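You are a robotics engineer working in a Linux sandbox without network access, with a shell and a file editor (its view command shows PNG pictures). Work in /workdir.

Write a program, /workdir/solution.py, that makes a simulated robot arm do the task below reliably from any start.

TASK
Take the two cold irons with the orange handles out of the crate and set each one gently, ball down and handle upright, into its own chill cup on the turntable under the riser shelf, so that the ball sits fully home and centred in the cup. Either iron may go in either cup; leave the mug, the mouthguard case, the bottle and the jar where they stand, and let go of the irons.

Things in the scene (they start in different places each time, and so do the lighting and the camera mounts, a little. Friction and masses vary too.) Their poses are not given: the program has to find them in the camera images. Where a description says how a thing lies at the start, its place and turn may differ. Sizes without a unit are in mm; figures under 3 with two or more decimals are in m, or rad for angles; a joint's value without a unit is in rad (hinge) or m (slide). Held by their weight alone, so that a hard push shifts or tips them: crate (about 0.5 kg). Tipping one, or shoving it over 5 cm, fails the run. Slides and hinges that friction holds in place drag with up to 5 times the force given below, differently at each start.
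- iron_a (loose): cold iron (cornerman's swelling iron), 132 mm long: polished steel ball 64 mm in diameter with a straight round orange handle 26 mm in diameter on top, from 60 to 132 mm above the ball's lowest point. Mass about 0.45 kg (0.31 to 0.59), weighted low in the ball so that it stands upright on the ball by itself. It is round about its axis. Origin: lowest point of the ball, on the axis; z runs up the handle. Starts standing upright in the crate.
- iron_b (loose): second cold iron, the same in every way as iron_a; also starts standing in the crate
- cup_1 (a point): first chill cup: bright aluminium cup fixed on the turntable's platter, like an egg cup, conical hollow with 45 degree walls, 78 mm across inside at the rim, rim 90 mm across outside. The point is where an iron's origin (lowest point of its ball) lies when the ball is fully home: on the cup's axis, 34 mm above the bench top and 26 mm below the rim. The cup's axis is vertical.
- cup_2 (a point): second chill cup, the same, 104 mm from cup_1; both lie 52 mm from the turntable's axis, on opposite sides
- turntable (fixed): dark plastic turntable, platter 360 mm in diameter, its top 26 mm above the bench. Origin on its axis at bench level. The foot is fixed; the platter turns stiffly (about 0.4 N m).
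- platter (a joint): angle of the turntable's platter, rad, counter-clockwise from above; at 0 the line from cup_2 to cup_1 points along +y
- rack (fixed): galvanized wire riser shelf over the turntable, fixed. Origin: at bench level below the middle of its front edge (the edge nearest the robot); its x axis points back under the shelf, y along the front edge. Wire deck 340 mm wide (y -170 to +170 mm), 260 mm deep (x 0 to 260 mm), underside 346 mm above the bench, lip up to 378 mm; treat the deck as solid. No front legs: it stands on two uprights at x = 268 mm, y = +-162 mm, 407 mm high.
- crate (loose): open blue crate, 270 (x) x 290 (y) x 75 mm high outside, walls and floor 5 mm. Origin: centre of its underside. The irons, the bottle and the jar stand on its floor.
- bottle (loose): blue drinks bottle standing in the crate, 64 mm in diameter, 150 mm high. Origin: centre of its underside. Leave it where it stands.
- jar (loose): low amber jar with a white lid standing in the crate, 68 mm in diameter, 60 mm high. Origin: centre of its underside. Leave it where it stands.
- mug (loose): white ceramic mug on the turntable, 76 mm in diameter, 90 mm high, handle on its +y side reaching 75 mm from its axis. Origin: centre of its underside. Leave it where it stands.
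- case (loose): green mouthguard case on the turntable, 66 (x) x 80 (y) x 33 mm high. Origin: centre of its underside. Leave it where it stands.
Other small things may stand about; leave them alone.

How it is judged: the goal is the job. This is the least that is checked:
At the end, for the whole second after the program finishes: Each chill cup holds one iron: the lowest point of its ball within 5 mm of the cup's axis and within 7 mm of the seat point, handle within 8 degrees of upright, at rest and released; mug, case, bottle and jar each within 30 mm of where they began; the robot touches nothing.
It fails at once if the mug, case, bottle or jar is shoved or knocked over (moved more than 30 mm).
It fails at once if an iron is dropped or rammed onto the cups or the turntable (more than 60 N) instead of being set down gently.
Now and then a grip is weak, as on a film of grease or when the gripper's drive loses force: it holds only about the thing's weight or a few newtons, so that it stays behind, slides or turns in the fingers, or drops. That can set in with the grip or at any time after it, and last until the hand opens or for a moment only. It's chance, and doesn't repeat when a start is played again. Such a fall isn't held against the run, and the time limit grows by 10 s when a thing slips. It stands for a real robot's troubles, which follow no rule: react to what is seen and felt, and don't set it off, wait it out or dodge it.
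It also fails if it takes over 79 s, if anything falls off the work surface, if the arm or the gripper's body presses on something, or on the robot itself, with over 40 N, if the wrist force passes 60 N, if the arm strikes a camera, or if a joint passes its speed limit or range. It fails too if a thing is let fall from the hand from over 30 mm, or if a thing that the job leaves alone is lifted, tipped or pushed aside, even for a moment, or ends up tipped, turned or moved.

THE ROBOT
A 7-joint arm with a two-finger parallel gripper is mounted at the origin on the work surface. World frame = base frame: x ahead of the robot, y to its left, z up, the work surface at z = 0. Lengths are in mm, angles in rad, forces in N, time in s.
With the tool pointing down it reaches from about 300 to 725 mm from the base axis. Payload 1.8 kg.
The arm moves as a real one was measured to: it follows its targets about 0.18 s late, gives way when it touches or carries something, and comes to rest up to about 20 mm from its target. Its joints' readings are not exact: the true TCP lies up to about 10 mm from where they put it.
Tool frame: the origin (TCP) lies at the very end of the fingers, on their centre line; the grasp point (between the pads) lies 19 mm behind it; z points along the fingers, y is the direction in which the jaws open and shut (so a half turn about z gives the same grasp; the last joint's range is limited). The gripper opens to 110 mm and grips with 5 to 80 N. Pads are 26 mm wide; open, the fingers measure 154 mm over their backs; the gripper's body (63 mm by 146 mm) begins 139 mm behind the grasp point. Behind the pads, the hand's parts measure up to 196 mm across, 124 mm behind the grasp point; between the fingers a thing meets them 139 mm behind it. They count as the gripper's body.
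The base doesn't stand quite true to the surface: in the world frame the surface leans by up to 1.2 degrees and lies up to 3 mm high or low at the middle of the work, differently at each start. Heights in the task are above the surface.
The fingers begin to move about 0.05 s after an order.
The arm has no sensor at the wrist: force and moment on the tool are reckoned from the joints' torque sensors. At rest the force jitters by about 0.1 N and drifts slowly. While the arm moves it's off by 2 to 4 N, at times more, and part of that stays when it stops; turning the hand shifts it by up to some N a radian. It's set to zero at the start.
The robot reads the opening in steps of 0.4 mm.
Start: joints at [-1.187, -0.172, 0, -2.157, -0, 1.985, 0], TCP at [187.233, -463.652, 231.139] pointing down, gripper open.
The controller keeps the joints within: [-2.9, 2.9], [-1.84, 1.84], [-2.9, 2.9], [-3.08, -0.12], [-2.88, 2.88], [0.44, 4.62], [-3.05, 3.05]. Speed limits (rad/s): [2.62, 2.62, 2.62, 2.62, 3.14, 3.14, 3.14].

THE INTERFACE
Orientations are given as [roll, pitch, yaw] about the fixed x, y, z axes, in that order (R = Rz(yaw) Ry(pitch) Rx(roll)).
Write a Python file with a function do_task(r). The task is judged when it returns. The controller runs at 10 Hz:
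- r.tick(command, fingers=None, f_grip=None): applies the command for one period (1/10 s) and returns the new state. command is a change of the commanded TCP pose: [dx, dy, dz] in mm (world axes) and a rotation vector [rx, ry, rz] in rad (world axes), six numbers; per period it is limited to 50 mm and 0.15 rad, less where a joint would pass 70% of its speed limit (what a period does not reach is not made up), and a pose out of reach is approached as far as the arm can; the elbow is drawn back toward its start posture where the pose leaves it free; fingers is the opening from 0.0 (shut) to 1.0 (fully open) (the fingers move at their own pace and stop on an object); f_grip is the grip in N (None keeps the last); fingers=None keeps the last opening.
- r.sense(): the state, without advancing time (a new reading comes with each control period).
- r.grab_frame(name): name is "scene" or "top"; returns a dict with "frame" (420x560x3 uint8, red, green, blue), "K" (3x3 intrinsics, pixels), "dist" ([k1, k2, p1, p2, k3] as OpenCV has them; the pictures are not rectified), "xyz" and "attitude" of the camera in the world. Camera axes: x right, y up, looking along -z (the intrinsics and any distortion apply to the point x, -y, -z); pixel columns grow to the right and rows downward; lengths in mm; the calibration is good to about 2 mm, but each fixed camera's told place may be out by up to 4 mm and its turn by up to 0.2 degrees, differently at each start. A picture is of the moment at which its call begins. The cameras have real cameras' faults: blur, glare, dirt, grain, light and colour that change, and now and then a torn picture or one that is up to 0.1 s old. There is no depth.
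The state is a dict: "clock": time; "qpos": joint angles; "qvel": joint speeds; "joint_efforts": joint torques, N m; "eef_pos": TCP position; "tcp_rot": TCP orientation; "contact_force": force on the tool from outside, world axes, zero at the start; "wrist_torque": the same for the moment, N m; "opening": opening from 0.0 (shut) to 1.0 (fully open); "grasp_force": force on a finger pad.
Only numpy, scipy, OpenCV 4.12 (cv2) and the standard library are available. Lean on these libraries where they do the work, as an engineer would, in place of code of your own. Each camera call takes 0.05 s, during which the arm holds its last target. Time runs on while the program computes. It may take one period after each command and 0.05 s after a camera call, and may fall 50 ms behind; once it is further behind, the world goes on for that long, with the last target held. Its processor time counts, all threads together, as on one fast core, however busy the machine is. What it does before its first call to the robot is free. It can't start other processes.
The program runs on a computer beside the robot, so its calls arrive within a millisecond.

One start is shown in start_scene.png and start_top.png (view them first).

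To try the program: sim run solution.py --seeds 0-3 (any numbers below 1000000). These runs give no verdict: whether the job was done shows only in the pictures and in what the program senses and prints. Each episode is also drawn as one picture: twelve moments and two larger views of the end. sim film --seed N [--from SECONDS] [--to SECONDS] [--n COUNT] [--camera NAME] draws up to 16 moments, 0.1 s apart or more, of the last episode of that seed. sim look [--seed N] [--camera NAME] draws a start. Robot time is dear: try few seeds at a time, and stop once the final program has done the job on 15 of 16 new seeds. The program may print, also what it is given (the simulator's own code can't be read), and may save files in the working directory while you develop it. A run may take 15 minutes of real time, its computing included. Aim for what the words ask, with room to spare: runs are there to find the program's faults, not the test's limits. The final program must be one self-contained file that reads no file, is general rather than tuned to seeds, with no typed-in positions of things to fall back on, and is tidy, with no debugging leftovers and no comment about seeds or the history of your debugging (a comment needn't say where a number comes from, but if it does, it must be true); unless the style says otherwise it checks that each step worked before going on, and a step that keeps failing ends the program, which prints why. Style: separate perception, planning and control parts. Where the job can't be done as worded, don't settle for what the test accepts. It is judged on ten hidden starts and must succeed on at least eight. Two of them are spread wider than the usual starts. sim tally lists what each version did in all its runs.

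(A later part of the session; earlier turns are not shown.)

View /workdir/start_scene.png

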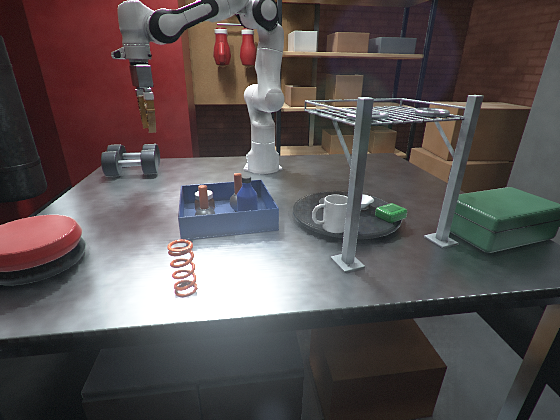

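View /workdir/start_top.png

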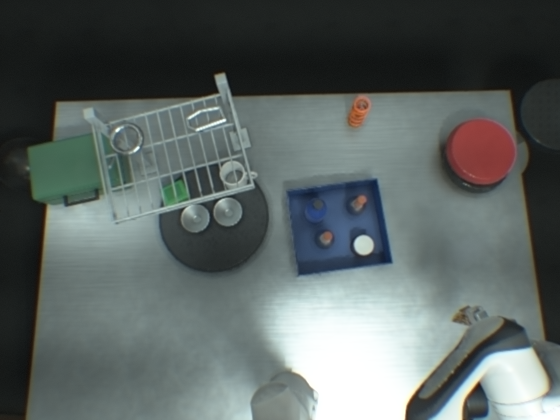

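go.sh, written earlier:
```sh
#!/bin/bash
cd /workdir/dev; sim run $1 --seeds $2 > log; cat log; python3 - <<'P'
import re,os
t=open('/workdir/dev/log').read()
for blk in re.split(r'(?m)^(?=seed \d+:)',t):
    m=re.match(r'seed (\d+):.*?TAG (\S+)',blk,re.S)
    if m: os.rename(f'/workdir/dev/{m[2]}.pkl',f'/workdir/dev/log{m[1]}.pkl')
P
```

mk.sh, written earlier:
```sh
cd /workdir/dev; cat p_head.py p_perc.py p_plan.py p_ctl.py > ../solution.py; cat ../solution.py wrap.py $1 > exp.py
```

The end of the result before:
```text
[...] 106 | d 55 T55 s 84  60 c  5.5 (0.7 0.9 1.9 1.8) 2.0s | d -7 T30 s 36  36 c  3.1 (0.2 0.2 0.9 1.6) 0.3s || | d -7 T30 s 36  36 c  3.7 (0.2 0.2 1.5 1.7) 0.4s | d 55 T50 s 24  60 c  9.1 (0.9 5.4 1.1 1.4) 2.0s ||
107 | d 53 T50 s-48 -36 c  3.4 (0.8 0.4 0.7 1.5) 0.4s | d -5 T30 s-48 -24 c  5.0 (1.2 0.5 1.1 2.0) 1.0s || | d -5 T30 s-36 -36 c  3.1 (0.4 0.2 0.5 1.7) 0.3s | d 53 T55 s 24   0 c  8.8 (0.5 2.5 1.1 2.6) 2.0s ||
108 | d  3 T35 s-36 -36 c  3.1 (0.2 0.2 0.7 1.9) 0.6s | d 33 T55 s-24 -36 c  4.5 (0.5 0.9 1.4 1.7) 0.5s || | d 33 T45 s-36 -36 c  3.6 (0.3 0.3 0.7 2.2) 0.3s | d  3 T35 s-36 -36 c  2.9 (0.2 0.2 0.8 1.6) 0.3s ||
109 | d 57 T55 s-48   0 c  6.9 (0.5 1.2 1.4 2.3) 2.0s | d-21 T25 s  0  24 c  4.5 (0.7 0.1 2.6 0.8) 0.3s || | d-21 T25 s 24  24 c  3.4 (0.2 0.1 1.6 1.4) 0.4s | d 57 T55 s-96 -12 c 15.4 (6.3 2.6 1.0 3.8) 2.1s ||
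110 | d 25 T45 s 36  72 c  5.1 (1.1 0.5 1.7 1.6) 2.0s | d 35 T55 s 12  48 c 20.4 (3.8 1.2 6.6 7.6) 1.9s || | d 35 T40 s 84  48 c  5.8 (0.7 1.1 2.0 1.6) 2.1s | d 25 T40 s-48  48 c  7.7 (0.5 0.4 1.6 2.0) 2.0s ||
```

```bash
cd /workdir/dev; wc -l p_*.py; cat p_head.py p_plan.py
```

```bash
cd /workdir/dev; cat p_ctl.py; cat wrap.py mk.sh go.sh
```

```bash
cd /workdir/dev; cat p_perc.py
```

```text
  389 p_ctl.py
   50 p_head.py
  462 p_perc.py
  386 p_plan.py
 1287 total
"""Sets the two cold irons from the crate into the chill cups under the shelf.

The shelf keeps a vertical hand away from the cups, so each iron is gripped with
the hand tilted, carried upright at that same tilt, and seated by feel.

Parts: perception (Camera, find_*), planning (arm model, plan_*), control (Arm,
Job). Lengths in mm, angles in rad, forces in N, world frame throughout.
"""
from dataclasses import dataclass, field, replace

import cv2
import numpy as np
from scipy import ndimage, optimize
from scipy.spatial.transform import Rotation

cv2.setNumThreads(1)

BALL_R, HANDLE_R, HANDLE_FOOT, IRON_H = 32.0, 13.0, 61.0, 132.0
PLATTER_R, PLATTER_Z = 180.0, 26.0
CUP_R, CUP_RIM_Z, CUP_SEAT_Z, CUP_ORBIT = 45.0, 60.0, 34.0, 52.0
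DECK_DEPTH, DECK_HALF_WIDTH, DECK_Z, DECK_LIP_Z = 260.0, 170.0, 346.0, 378.0
POST_X, POST_Y, POST_H, POST_HALF = 268.0, 162.0, 407.0, 12.0
CRATE_HALF, CRATE_H, CRATE_WALL = np.array([135.0, 145.0]), 75.0, 5.0
BOTTLE_R, BOTTLE_H, JAR_R, JAR_H = 32.0, 150.0, 34.0, 60.0
MUG_R, MUG_H, MUG_REACH, CASE_R, CASE_H = 38.0, 90.0, 75.0, 52.0, 33.0
UP = np.array([0.0, 0.0, 1.0])


class Failure(Exception):
    """The job cannot go on; the message says why."""


def heading(angle):
    return np.stack([np.cos(angle), np.sin(angle)], -1)


def turn2d(angle):
    c, s = np.cos(angle), np.sin(angle)
    return np.array([[c, -s], [s, c]])


def at_height(xy, z):
    xy = np.asarray(xy, float)
    return np.concatenate([xy, np.broadcast_to(z, xy.shape[:-1])[..., None]], -1)


def distance(a, b):
    return np.linalg.norm(np.asarray(a) - b, axis=-1)


# -------------------------------------------------------------------- planning
# A pose is (x, y, z, azimuth, tilt): the grasp point, the compass direction the
# fingers lean toward, and their angle from straight down. The jaws stay level.

LINKS = [(0, 333, 0), (0, 0, -1), (0, 316, 1), (82.5, 0, 1), (-82.5, 384, -1), (0, 0, 1), (88, 0, 1)]
WRIST_TO_GRASP, GRASP_TO_TCP = 329.3, 19.0
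JOINT_LOW = np.array([-2.9, -1.84, -2.9, -3.08, -2.88, 0.44, -3.05])
JOINT_HIGH = np.array([2.9, 1.84, 2.9, -0.12, 2.88, 4.62, 3.05])
REST_POSTURE = np.array([-1.187, -0.172, 0, -2.157, 0, 1.985, 0])
POSTURE_PULL = np.array([0.2, 0.4, 0.7, 13.0, 1.7, 1.6, 0.1])   # 1/s, fitted to the controller's elbow drift
JAW_GAP = 66.0           # opening while the fingers are round a handle
GRIP_HEIGHT = 103.0      # grasp point above the iron's lowest point
HOVER = 42.0             # lowest point of the ball above its seat, before setting down
TILTS = np.radians([20, 25, 30, 35, 40, 45, 50, 55])
PARK_REACH, PARK_HEIGHT, PARK_BEARING = 470.0, 260.0, 1.15
QUICK_SEARCH, LONG_SEARCH = (1.0, 0.7, 0.4), (1.0, 0.7, 0.4, 1.0, 0.6, 0.4, 0.25, 0.15)
GOOD_COST, HOPELESS_COST = 5.0, 400.0   # a move this cheap ends the search; one this dear is not tried
SWINGS = np.radians(np.arange(-96, 97, 12))

# Spheres (x, y, z, radius) that cover the hand and wrist, about the grasp point in tool axes.
FINGER_SPHERES = np.array([(0, side * (JAW_GAP / 2 + out), z, r) for side in (-1, 1) for out, z, r in
                           [(5, 8, 14), (9, -16, 15), (13, -42, 18), (17, -70, 21), (20, -98, 24), (21, -126, 26)]])
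BODY_SPHERES = np.array([(0, y, z, 39) for y in (-45, 0, 45) for z in (-160, -198)]
                        + [(0, 0, -245, 48), (0, 0, -295, 52), (0, 0, -340, 56), (0, 0, -380, 52), (52, 52, -245, 30)])
IRON_SPHERES = np.array([(0, 0, h - GRIP_HEIGHT, r) for h, r in [(BALL_R, BALL_R), (85, 15), (120, 15)]])


def tool_axes(pose):
    """Rotation matrices of the tool for poses (..., 5)."""
    out, cos, sin = heading(pose[..., 3]), np.cos(pose[..., 4]), np.sin(pose[..., 4])
    x, z = at_height(out * cos[..., None], sin), at_height(out * sin[..., None], -cos)
    return np.stack([x, np.cross(z, x), z], -1)


def link_frames(q):
    """Origins (n, 7, 3) and axes (n, 7, 3, 3) of the arm's links for joint angles (n, 7)."""
    x, y, z = np.broadcast_to(np.eye(3)[:, None], (3, len(q), 3))
    origin, origins, axes = np.zeros((len(q), 3)), [], []
    for (a, d, twist), cos, sin in zip(LINKS, np.cos(q.T)[..., None], np.sin(q.T)[..., None]):
        if twist:
            y, z = twist * z, -twist * y
        origin = origin + a * x + d * z
        x, y = cos * x + sin * y, cos * y - sin * x
        origins.append(origin)
        axes.append(np.stack([x, y, z], -1))
    return np.stack(origins, 1), np.stack(axes, 1)


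def jacobian(q):
    """Jacobians (n, 6, 7) at the grasp point, in m and rad, with that point and the tool's axes."""
    origins, axes = link_frames(q)
    tool, hinges = axes[:, 6], axes[..., 2]
    grasp = origins[:, 6] + WRIST_TO_GRASP * tool[..., 2]
    columns = np.concatenate([np.cross(hinges, grasp[:, None] - origins) / 1000, hinges], 2)
    return columns.transpose(0, 2, 1), grasp, tool


def follow(q, poses, period=0.2):
    """Predicts the arm on n paths of m poses, one period apart.

    Returns joint angles (n, m, 7), by how far each pose is missed, and how far
    from a singularity the arm is there.
    """
    q = np.broadcast_to(q, (len(poses), 7)).copy()
    wanted, track, misses, agility = tool_axes(poses), [], [], []
    for k in range(poses.shape[1]):
        for pull in (period, 0.0, 0.0):
            j, grasp, tool = jacobian(q)
            jt = j.transpose(0, 2, 1)
            error = np.hstack([(poses[:, k, :3] - grasp) / 1000, 0.5 * np.cross(tool, wanted[:, k], axis=1).sum(2)])
            home = (pull * POSTURE_PULL * (REST_POSTURE - q))[..., None]
            inverse = np.linalg.inv(j @ jt + 1e-5 * np.eye(6))
            step = home + jt @ (inverse @ (error[..., None] - j @ home))
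            q = np.clip(q + np.clip(step[..., 0], -0.4, 0.4), JOINT_LOW, JOINT_HIGH)
        track.append(q)
        misses.append(np.linalg.norm(error * [1000, 1000, 1000, 300, 300, 300], axis=1))
        agility.append(np.linalg.norm(inverse, axis=(1, 2)) ** -0.5)
    return np.stack(track, 1), np.stack(misses, 1), np.stack(agility, 1)


def to_polar(pose):
    polar = np.array(pose, float)
    polar[..., 0], polar[..., 1] = np.hypot(pose[..., 0], pose[..., 1]), np.arctan2(pose[..., 1], pose[..., 0])
    return polar


def between(a, b, share):
    """Poses part way from a to b, sweeping round the base as the arm does."""
    a, b = to_polar(a), to_polar(b)
    pose = a + (b - a) * share
    pose[..., :2] = pose[..., :1] * heading(pose[..., 1])
    return pose


def trace(waypoints, counts):
    """Poses along paths of waypoints (n, w, 5), so many per leg."""
    return np.concatenate([between(waypoints[:, i, None], waypoints[:, i + 1, None],
                                   np.arange(1, count + 1)[:, None] / count)
                           for i, count in enumerate(counts)], 1)


def shifted(pose, offset):
    pose = np.array(pose, float)
    pose[..., :3] += offset
    return pose


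def box_gap(points, frame, centre, half):
    """Distance from points to a box that is square to a level frame."""
    (x0, y0), yaw = frame
    x, y, c, s = points[0] - float(x0), points[1] - float(y0), float(np.cos(yaw)), float(np.sin(yaw))
    over = [np.abs(v - float(m)) - float(h) for v, m, h in zip((c * x + s * y, c * y - s * x, points[2]), centre, half)]
    return np.sqrt(sum(np.maximum(o, 0) ** 2 for o in over)) + np.minimum(np.maximum.reduce(over), 0)


def column_gap(points, xy, radius, top):
    """Distance from points to an upright cylinder that stands on the bench."""
    side = np.sqrt((points[0] - float(xy[0])) ** 2 + (points[1] - float(xy[1])) ** 2) - float(radius)
    above = points[2] - float(top)
    return np.sqrt(np.maximum(side, 0) ** 2 + np.maximum(above, 0) ** 2) + np.minimum(np.maximum(side, above), 0)


class Obstacles:
    """The scene as simple solids, with the irons that are not being handled."""

    def __init__(self, scene, irons):
        self.scene = scene
        self.keepers = [(scene.bottle, BOTTLE_R, CRATE_WALL + BOTTLE_H), (scene.jar, JAR_R, CRATE_WALL + JAR_H),
                        (scene.mug, MUG_R + 6, PLATTER_Z + MUG_H), (scene.case, CASE_R, PLATTER_Z + CASE_H)]
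        for *xy, z in (iron.point for iron in irons):
            self.keepers += [(xy, BALL_R, z + 2 * BALL_R), (xy, HANDLE_R + 3, z + IRON_H)]

    def rack_gap(self, points):
        rack = self.scene.rack
        deck = box_gap(points, rack, (DECK_DEPTH / 2, 0, (DECK_Z + DECK_LIP_Z) / 2),
                       (DECK_DEPTH / 2, DECK_HALF_WIDTH + 5, (DECK_LIP_Z - DECK_Z) / 2))
        posts = [box_gap(points, rack, (POST_X, y, POST_H / 2), (POST_HALF, POST_HALF, POST_H / 2))
                 for y in (-POST_Y, POST_Y)]
        return np.minimum.reduce([deck, *posts])

    def keeper_gap(self, points):
        return np.minimum.reduce([column_gap(points, *column) for column in self.keepers])

    def ground_gap(self, points):
        """Distance to the crate's walls, the cups and the platter."""
        outline = box_gap(points, self.scene.crate, (0, 0, 0), (*(CRATE_HALF - CRATE_WALL / 2), 1e4))
        walls = np.hypot(outline, np.maximum(points[2] - CRATE_H, 0)) - CRATE_WALL / 2
        cups = [column_gap(points, cup, CUP_R, CUP_RIM_Z) for cup in self.scene.cups]
        return np.minimum.reduce([walls, column_gap(points, self.scene.turntable, PLATTER_R, PLATTER_Z), *cups])


def coordinates(points):
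    return np.ascontiguousarray(np.moveaxis(points, -1, 0), np.float32)


def shortfall(margins, want):
    """Cost per path of margins (n, m, ...): none at the wanted size, about 1 at half of it, then steep."""
    lack = 2 * np.maximum(1 - margins.reshape(*margins.shape[:2], -1).min(2) / want, 0)
    cost = lack ** 2 + 40 * np.maximum(lack - 1.2, 0) ** 2
    return 0.8 * cost.max(1) + 0.6 * cost.mean(1)


def hand_gaps(obstacles, poses):
    """Gaps from the hand's spheres to the things to be left alone, to low fixtures and to the rack."""
    axes = np.swapaxes(tool_axes(poses), -1, -2)

    def gaps(measure, spheres):
        return measure(coordinates(poses[..., None, :3] + spheres[:, :3] @ axes)) - spheres[:, 3]

    return (gaps(obstacles.keeper_gap, np.vstack([FINGER_SPHERES, BODY_SPHERES[:6]])),
            gaps(obstacles.ground_gap, FINGER_SPHERES[[0, 6]]),
            gaps(obstacles.rack_gap, np.vstack([FINGER_SPHERES[2:6], FINGER_SPHERES[8:], BODY_SPHERES])))


def hand_cost(obstacles, poses):
    """Cost per path of the hand coming near things."""
    return sum(shortfall(gaps, want) for gaps, want in zip(hand_gaps(obstacles, poses), (34, 16, 40)))


def safe_speeds(obstacles, poses, loaded):
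    """Speed limits along a path: the faster the arm goes, the further it strays."""
    keepers, _, rack = hand_gaps(obstacles, poses)
    room = np.minimum(keepers.min(-1), rack.min(-1))
    if loaded:
        points = coordinates(poses[:, None, :3] + IRON_SPHERES[:, :3])
        room = np.minimum(room, (obstacles.keeper_gap(points) - IRON_SPHERES[:, 3]).min(-1))
    return np.maximum(4.2 * room, 100)


def arm_cost(obstacles, q, misses, agility):
    """Cost per path of the arm nearing its limits, a singularity, the rack or itself."""
    origins, axes = (v.reshape(q.shape[:2] + v.shape[1:]) for v in link_frames(q.reshape(-1, 7)))
    shoulder, upper, elbow, wrist, flange = (origins[:, :, i] for i in (1, 2, 3, 4, 6))
    forearm, bulge, tool = axes[:, :, 4, :, 2], axes[:, :, 4, :, 1], axes[:, :, 6, :, 2]
    outer = np.stack([wrist, wrist + 70 * bulge, wrist - 110 * forearm + 65 * bulge,
                      flange - 35 * tool, flange + 70 * tool, flange + 150 * tool], 2)
    inner = np.stack([wrist - 250 * forearm, elbow], 2)
    rack = obstacles.rack_gap(coordinates(np.concatenate([outer, inner], 2))) - 62
    trunk = column_gap(coordinates(outer), (0, 0), 80, 390) - 58
    upper_arm = distance(outer, ((shoulder + upper) / 2)[:, :, None]) - 125
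    bent_back = np.maximum(q[:, :, 5].max(1) - 3.5, 0)
    return (shortfall(rack, 38) + shortfall(np.minimum(trunk, upper_arm), 50)
            + shortfall(np.minimum(q - JOINT_LOW, JOINT_HIGH - q), 0.24)
            + 1.5 * shortfall(agility, 0.13) + (misses.max(1) / 12) ** 2 + 3 * bent_back ** 2)


@dataclass
class Visit:
    """The poses of the hand at one iron, for gripping it or for letting it go."""
    cost: float
    clear: np.ndarray      # the open fingers are free of the handle
    around: np.ndarray     # the fingers lie on either side of the handle as it stands, leaning or not
    square: np.ndarray     # from there, a sideways lean has been pushed upright
    pose: np.ndarray       # the handle is upright in the hand
    risen: np.ndarray      # straight above that
    swing: float           # azimuth, measured from the direction away from the base


def plan_visits(obstacles, iron, rise):
    """Ways to have the hand at an iron and to lift it by rise: one per tilt and swing."""
    bearing = np.arctan2(iron.point[1], iron.point[0])
    tilt, swing = (v.ravel() for v in np.meshgrid(TILTS, SWINGS, indexing="ij"))
    pose = np.column_stack([np.tile(iron.point + GRIP_HEIGHT * UP, (len(tilt), 1)), bearing + swing, tilt])
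    risen = shifted(pose, rise * UP)
    ahead, lever = heading(pose[:, 3]), GRIP_HEIGHT - BALL_R
    lean_ahead = ahead @ iron.axis[:2]
    pitched = pose - np.outer(lean_ahead, [0, 0, 0, 0, 1])
    around = shifted(pitched, at_height(lever * iron.axis[:2], 0.0))
    square = shifted(pitched, at_height(lever * lean_ahead[:, None] * ahead, 0.0))
    back = shifted(around, -62 / np.cos(tilt)[:, None] * tool_axes(around)[..., 2])
    clear = shifted(around, rise * UP) if rise > 62 else back
    neutral = np.tile([*(500 * heading(bearing)), 250, bearing, 0], (len(pose), 1))
    swung = neutral + np.outer(swing, [0, 0, 0, 1, 0])
    poses = trace(np.stack([neutral, swung, risen, around, clear], 1), (3, 8, 4, 3))
    motion = follow(np.append(bearing, REST_POSTURE[1:]), poses, 0.3)
    cost = (hand_cost(obstacles, poses[:, 10:]) + arm_cost(obstacles, *(v[:, 10:] for v in motion))
            + 0.1 * swing ** 2 + 0.5 * tilt ** 2)
    return [Visit(*visit) for visit in zip(cost, clear, around, square, pose, risen, swing)]


def rehearse(obstacles, q, waypoints):
    """The arm's cost along a few slow waypoints from the posture q, and the posture it ends in."""
    motion = follow(q, trace(np.array(waypoints)[None], [4] * (len(waypoints) - 1)), 0.4)
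    return arm_cost(obstacles, *motion)[0], motion[0][0, -1]


def load_cost(obstacles, poses):
    """Cost per path of the carried iron coming near things, or passing over what it could fall on."""
    points = coordinates(poses[..., None, :3] + IRON_SPHERES[:, :3])
    ball = points[..., 0]
    from_ends = np.minimum(*(distance(poses[..., :3], poses[:, end, None, :3]) for end in (0, -1)))
    slack = np.maximum(20 - 0.15 * from_ends, 0)
    over = np.minimum.reduce([column_gap(ball, xy, radius, 1e4) for xy, radius, _ in obstacles.keepers]) - BALL_R
    return (shortfall(obstacles.keeper_gap(points) - IRON_SPHERES[:, 3] + slack[..., None], 36)
            + shortfall(obstacles.ground_gap(ball) - BALL_R + slack, 36)
            + 1.5 * np.clip(1 - over / 25, 0, 1).mean(1) + (ball[2].mean(1) / 300) ** 2)


@dataclass
class Route:
    cost: float
    waypoints: np.ndarray
    end_posture: np.ndarray


def plan_route(obstacles, q, start, goal, loaded, spreads=LONG_SEARCH):
    """Waypoints from start to goal by two via poses, improved over rounds of sampling at the given spreads."""
    random, count = np.random.default_rng(0), 90
    mean = to_polar(between(start, goal, np.array([[0.33], [0.67]])))
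    scale = np.array([70, 0.14, 45, 0.3, 0 if loaded else 0.15])
    for spread in spreads:
        vias = mean + random.normal(size=(count, 2, 5)) * scale * spread
        vias[0] = mean
        vias[..., 2] = np.maximum(vias[..., 2], min(start[2], goal[2]))
        vias[..., :2] = vias[..., :1] * heading(vias[..., 1])
        paths = np.concatenate([np.tile(start, (count, 1, 1)), vias, np.tile(goal, (count, 1, 1))], 1)
        poses = trace(paths, (8, 8, 8))
        cost = hand_cost(obstacles, poses) + leg_lengths(paths).sum(1) / 700
        if loaded:
            cost += load_cost(obstacles, poses)
        short = np.append(0, np.argsort(cost)[:40])
        motion = follow(q, poses[short])
        cost = cost[short] + arm_cost(obstacles, *motion)
        best = np.argmin(cost)
        mean = to_polar(paths[short[best], 1:3])
    return Route(cost[best], paths[short[best]], motion[0][best, -1])


def leg_lengths(waypoints):
    """Length of each leg, with turning counted as the way the wrist goes."""
    step = np.diff(waypoints, axis=-2)
    return np.linalg.norm(step * [1, 1, 1, 300, 300], axis=-1)


def lift_height(scene, iron):
    """How far to raise an iron before carrying it off: well over the crate's rim, less under the shelf."""
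    from_deck = np.abs(in_frame(iron[:2], scene.rack) - [DECK_DEPTH / 2, 0]) - [DECK_DEPTH / 2, DECK_HALF_WIDTH]
    sheltered = np.all(from_deck < [90, 30]) and not in_crate(iron[:2], scene.crate)
    return (CUP_SEAT_Z + HOVER if sheltered else CRATE_H + 45) - iron[2]


def standoff(scene, place):
    """Where the carry ends: above the cup, a little toward the open side and away from the mug."""
    away = place.pose[:2] - scene.mug
    offset = 14 * away / np.linalg.norm(away) - 10 * heading(scene.rack[1])
    return shifted(place.risen, at_height(offset, 0.0))


@dataclass
class Move:
    """One iron's way into a cup."""
    cost: float
    iron: Iron
    cup: np.ndarray
    pick: Visit
    place: Visit
    fetch: Route = None
    lift_posture: np.ndarray = None
    carry: Route = None


def connect(scene, move, irons, q, start, spreads):
    """The move with its routes filled in, and costed for the postures that the arm will really take."""
    pick, place = move.pick, move.place
    rest = Obstacles(scene, [iron for iron in irons if iron is not move.iron])
    fetch = plan_route(Obstacles(scene, irons), q, start, pick.clear, False, spreads)
    picking, q = rehearse(rest, fetch.end_posture, [pick.clear, pick.around, pick.square, pick.risen])
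    carry = plan_route(rest, q, pick.risen, standoff(scene, place), True, spreads)
    placing, _ = rehearse(rest, carry.end_posture, [place.risen, place.pose, place.pose, place.clear])
    return replace(move, cost=move.cost + fetch.cost + carry.cost + 0.5 * (picking + placing),
                   fetch=fetch, lift_posture=q, carry=carry)


def first_cup(scene, cups):
    """The cup that a filled one would bar the way to: deep under the shelf and far from the crate."""
    return max(cups, key=lambda cup: in_frame(cup, scene.rack)[0] + 0.45 * distance(cup, scene.crate[0]))


def plan_move(scene, irons, others, cup, q, start):
    """Which of the irons to move into the cup, and how; the others stay where they are."""
    def crossing(swing_a, swing_b, tilt):
        """Swinging a tilted hand through straight ahead takes the arm near a singularity."""
        return 0.3 * (swing_a - swing_b) ** 2 + 3.0 * (swing_a * swing_b < 0) * tilt ** 2

    def alike(a, b):
        return a.iron is b.iron and (abs(a.pick.swing - b.pick.swing) + abs(a.place.swing - b.place.swing)
                                     + 4 * abs(a.pick.pose[4] - b.pick.pose[4]) < 0.8)

    places = plan_visits(Obstacles(scene, others), Iron(at_height(cup, CUP_SEAT_Z)), HOVER)
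    start_swing = start[3] - np.arctan2(start[1], start[0])
    moves = []
    for iron in irons:
        rest = Obstacles(scene, [other for other in irons + others if other is not iron])
        for i, pick in enumerate(plan_visits(rest, iron, lift_height(scene, iron.point))):
            first = i - i % len(SWINGS)
            cost = pick.cost + 0.3 * crossing(start_swing, pick.swing, start[4])
            moves += [Move(cost + place.cost + crossing(pick.swing, place.swing, pick.pose[4]), iron, cup, pick, place)
                      for place in places[first:first + len(SWINGS)]]

    tried = []
    for move in sorted(moves, key=lambda m: m.cost):
        if not any(alike(move, other) for other, _ in tried):
            tried.append((move, connect(scene, move, irons + others, q, start, QUICK_SEARCH)))
            if tried[-1][1].cost < GOOD_COST:
                return tried[-1][1]
            if len(tried) == 6:
                break
    move, quick = min(tried, key=lambda pair: pair[1].cost)
    return min(quick, connect(scene, move, irons + others, q, start, LONG_SEARCH), key=lambda m: m.cost)


def plan_parking(scene, irons, q, start):
    """A route to either side of the bench, where the arm hides nothing from the cameras."""
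    goals = [np.array([*(PARK_REACH * heading(b)), PARK_HEIGHT, b, 0]) for b in (-PARK_BEARING, PARK_BEARING)]
    return min((plan_route(Obstacles(scene, irons), q, start, goal, False, QUICK_SEARCH) for goal in goals),
               key=lambda route: route.cost)


def split_route(waypoints, last_stretch):
    """A route cut in two where the last stretch of the given length begins."""
    poses = trace(waypoints[None], [15] * (len(waypoints) - 1))[0]
    far = np.nonzero(distance(poses[:, :2], poses[-1, :2]) > last_stretch)[0]
    cut = far[-1] if len(far) else 0
    return poses[:cut + 1], poses[cut + 1:]
```

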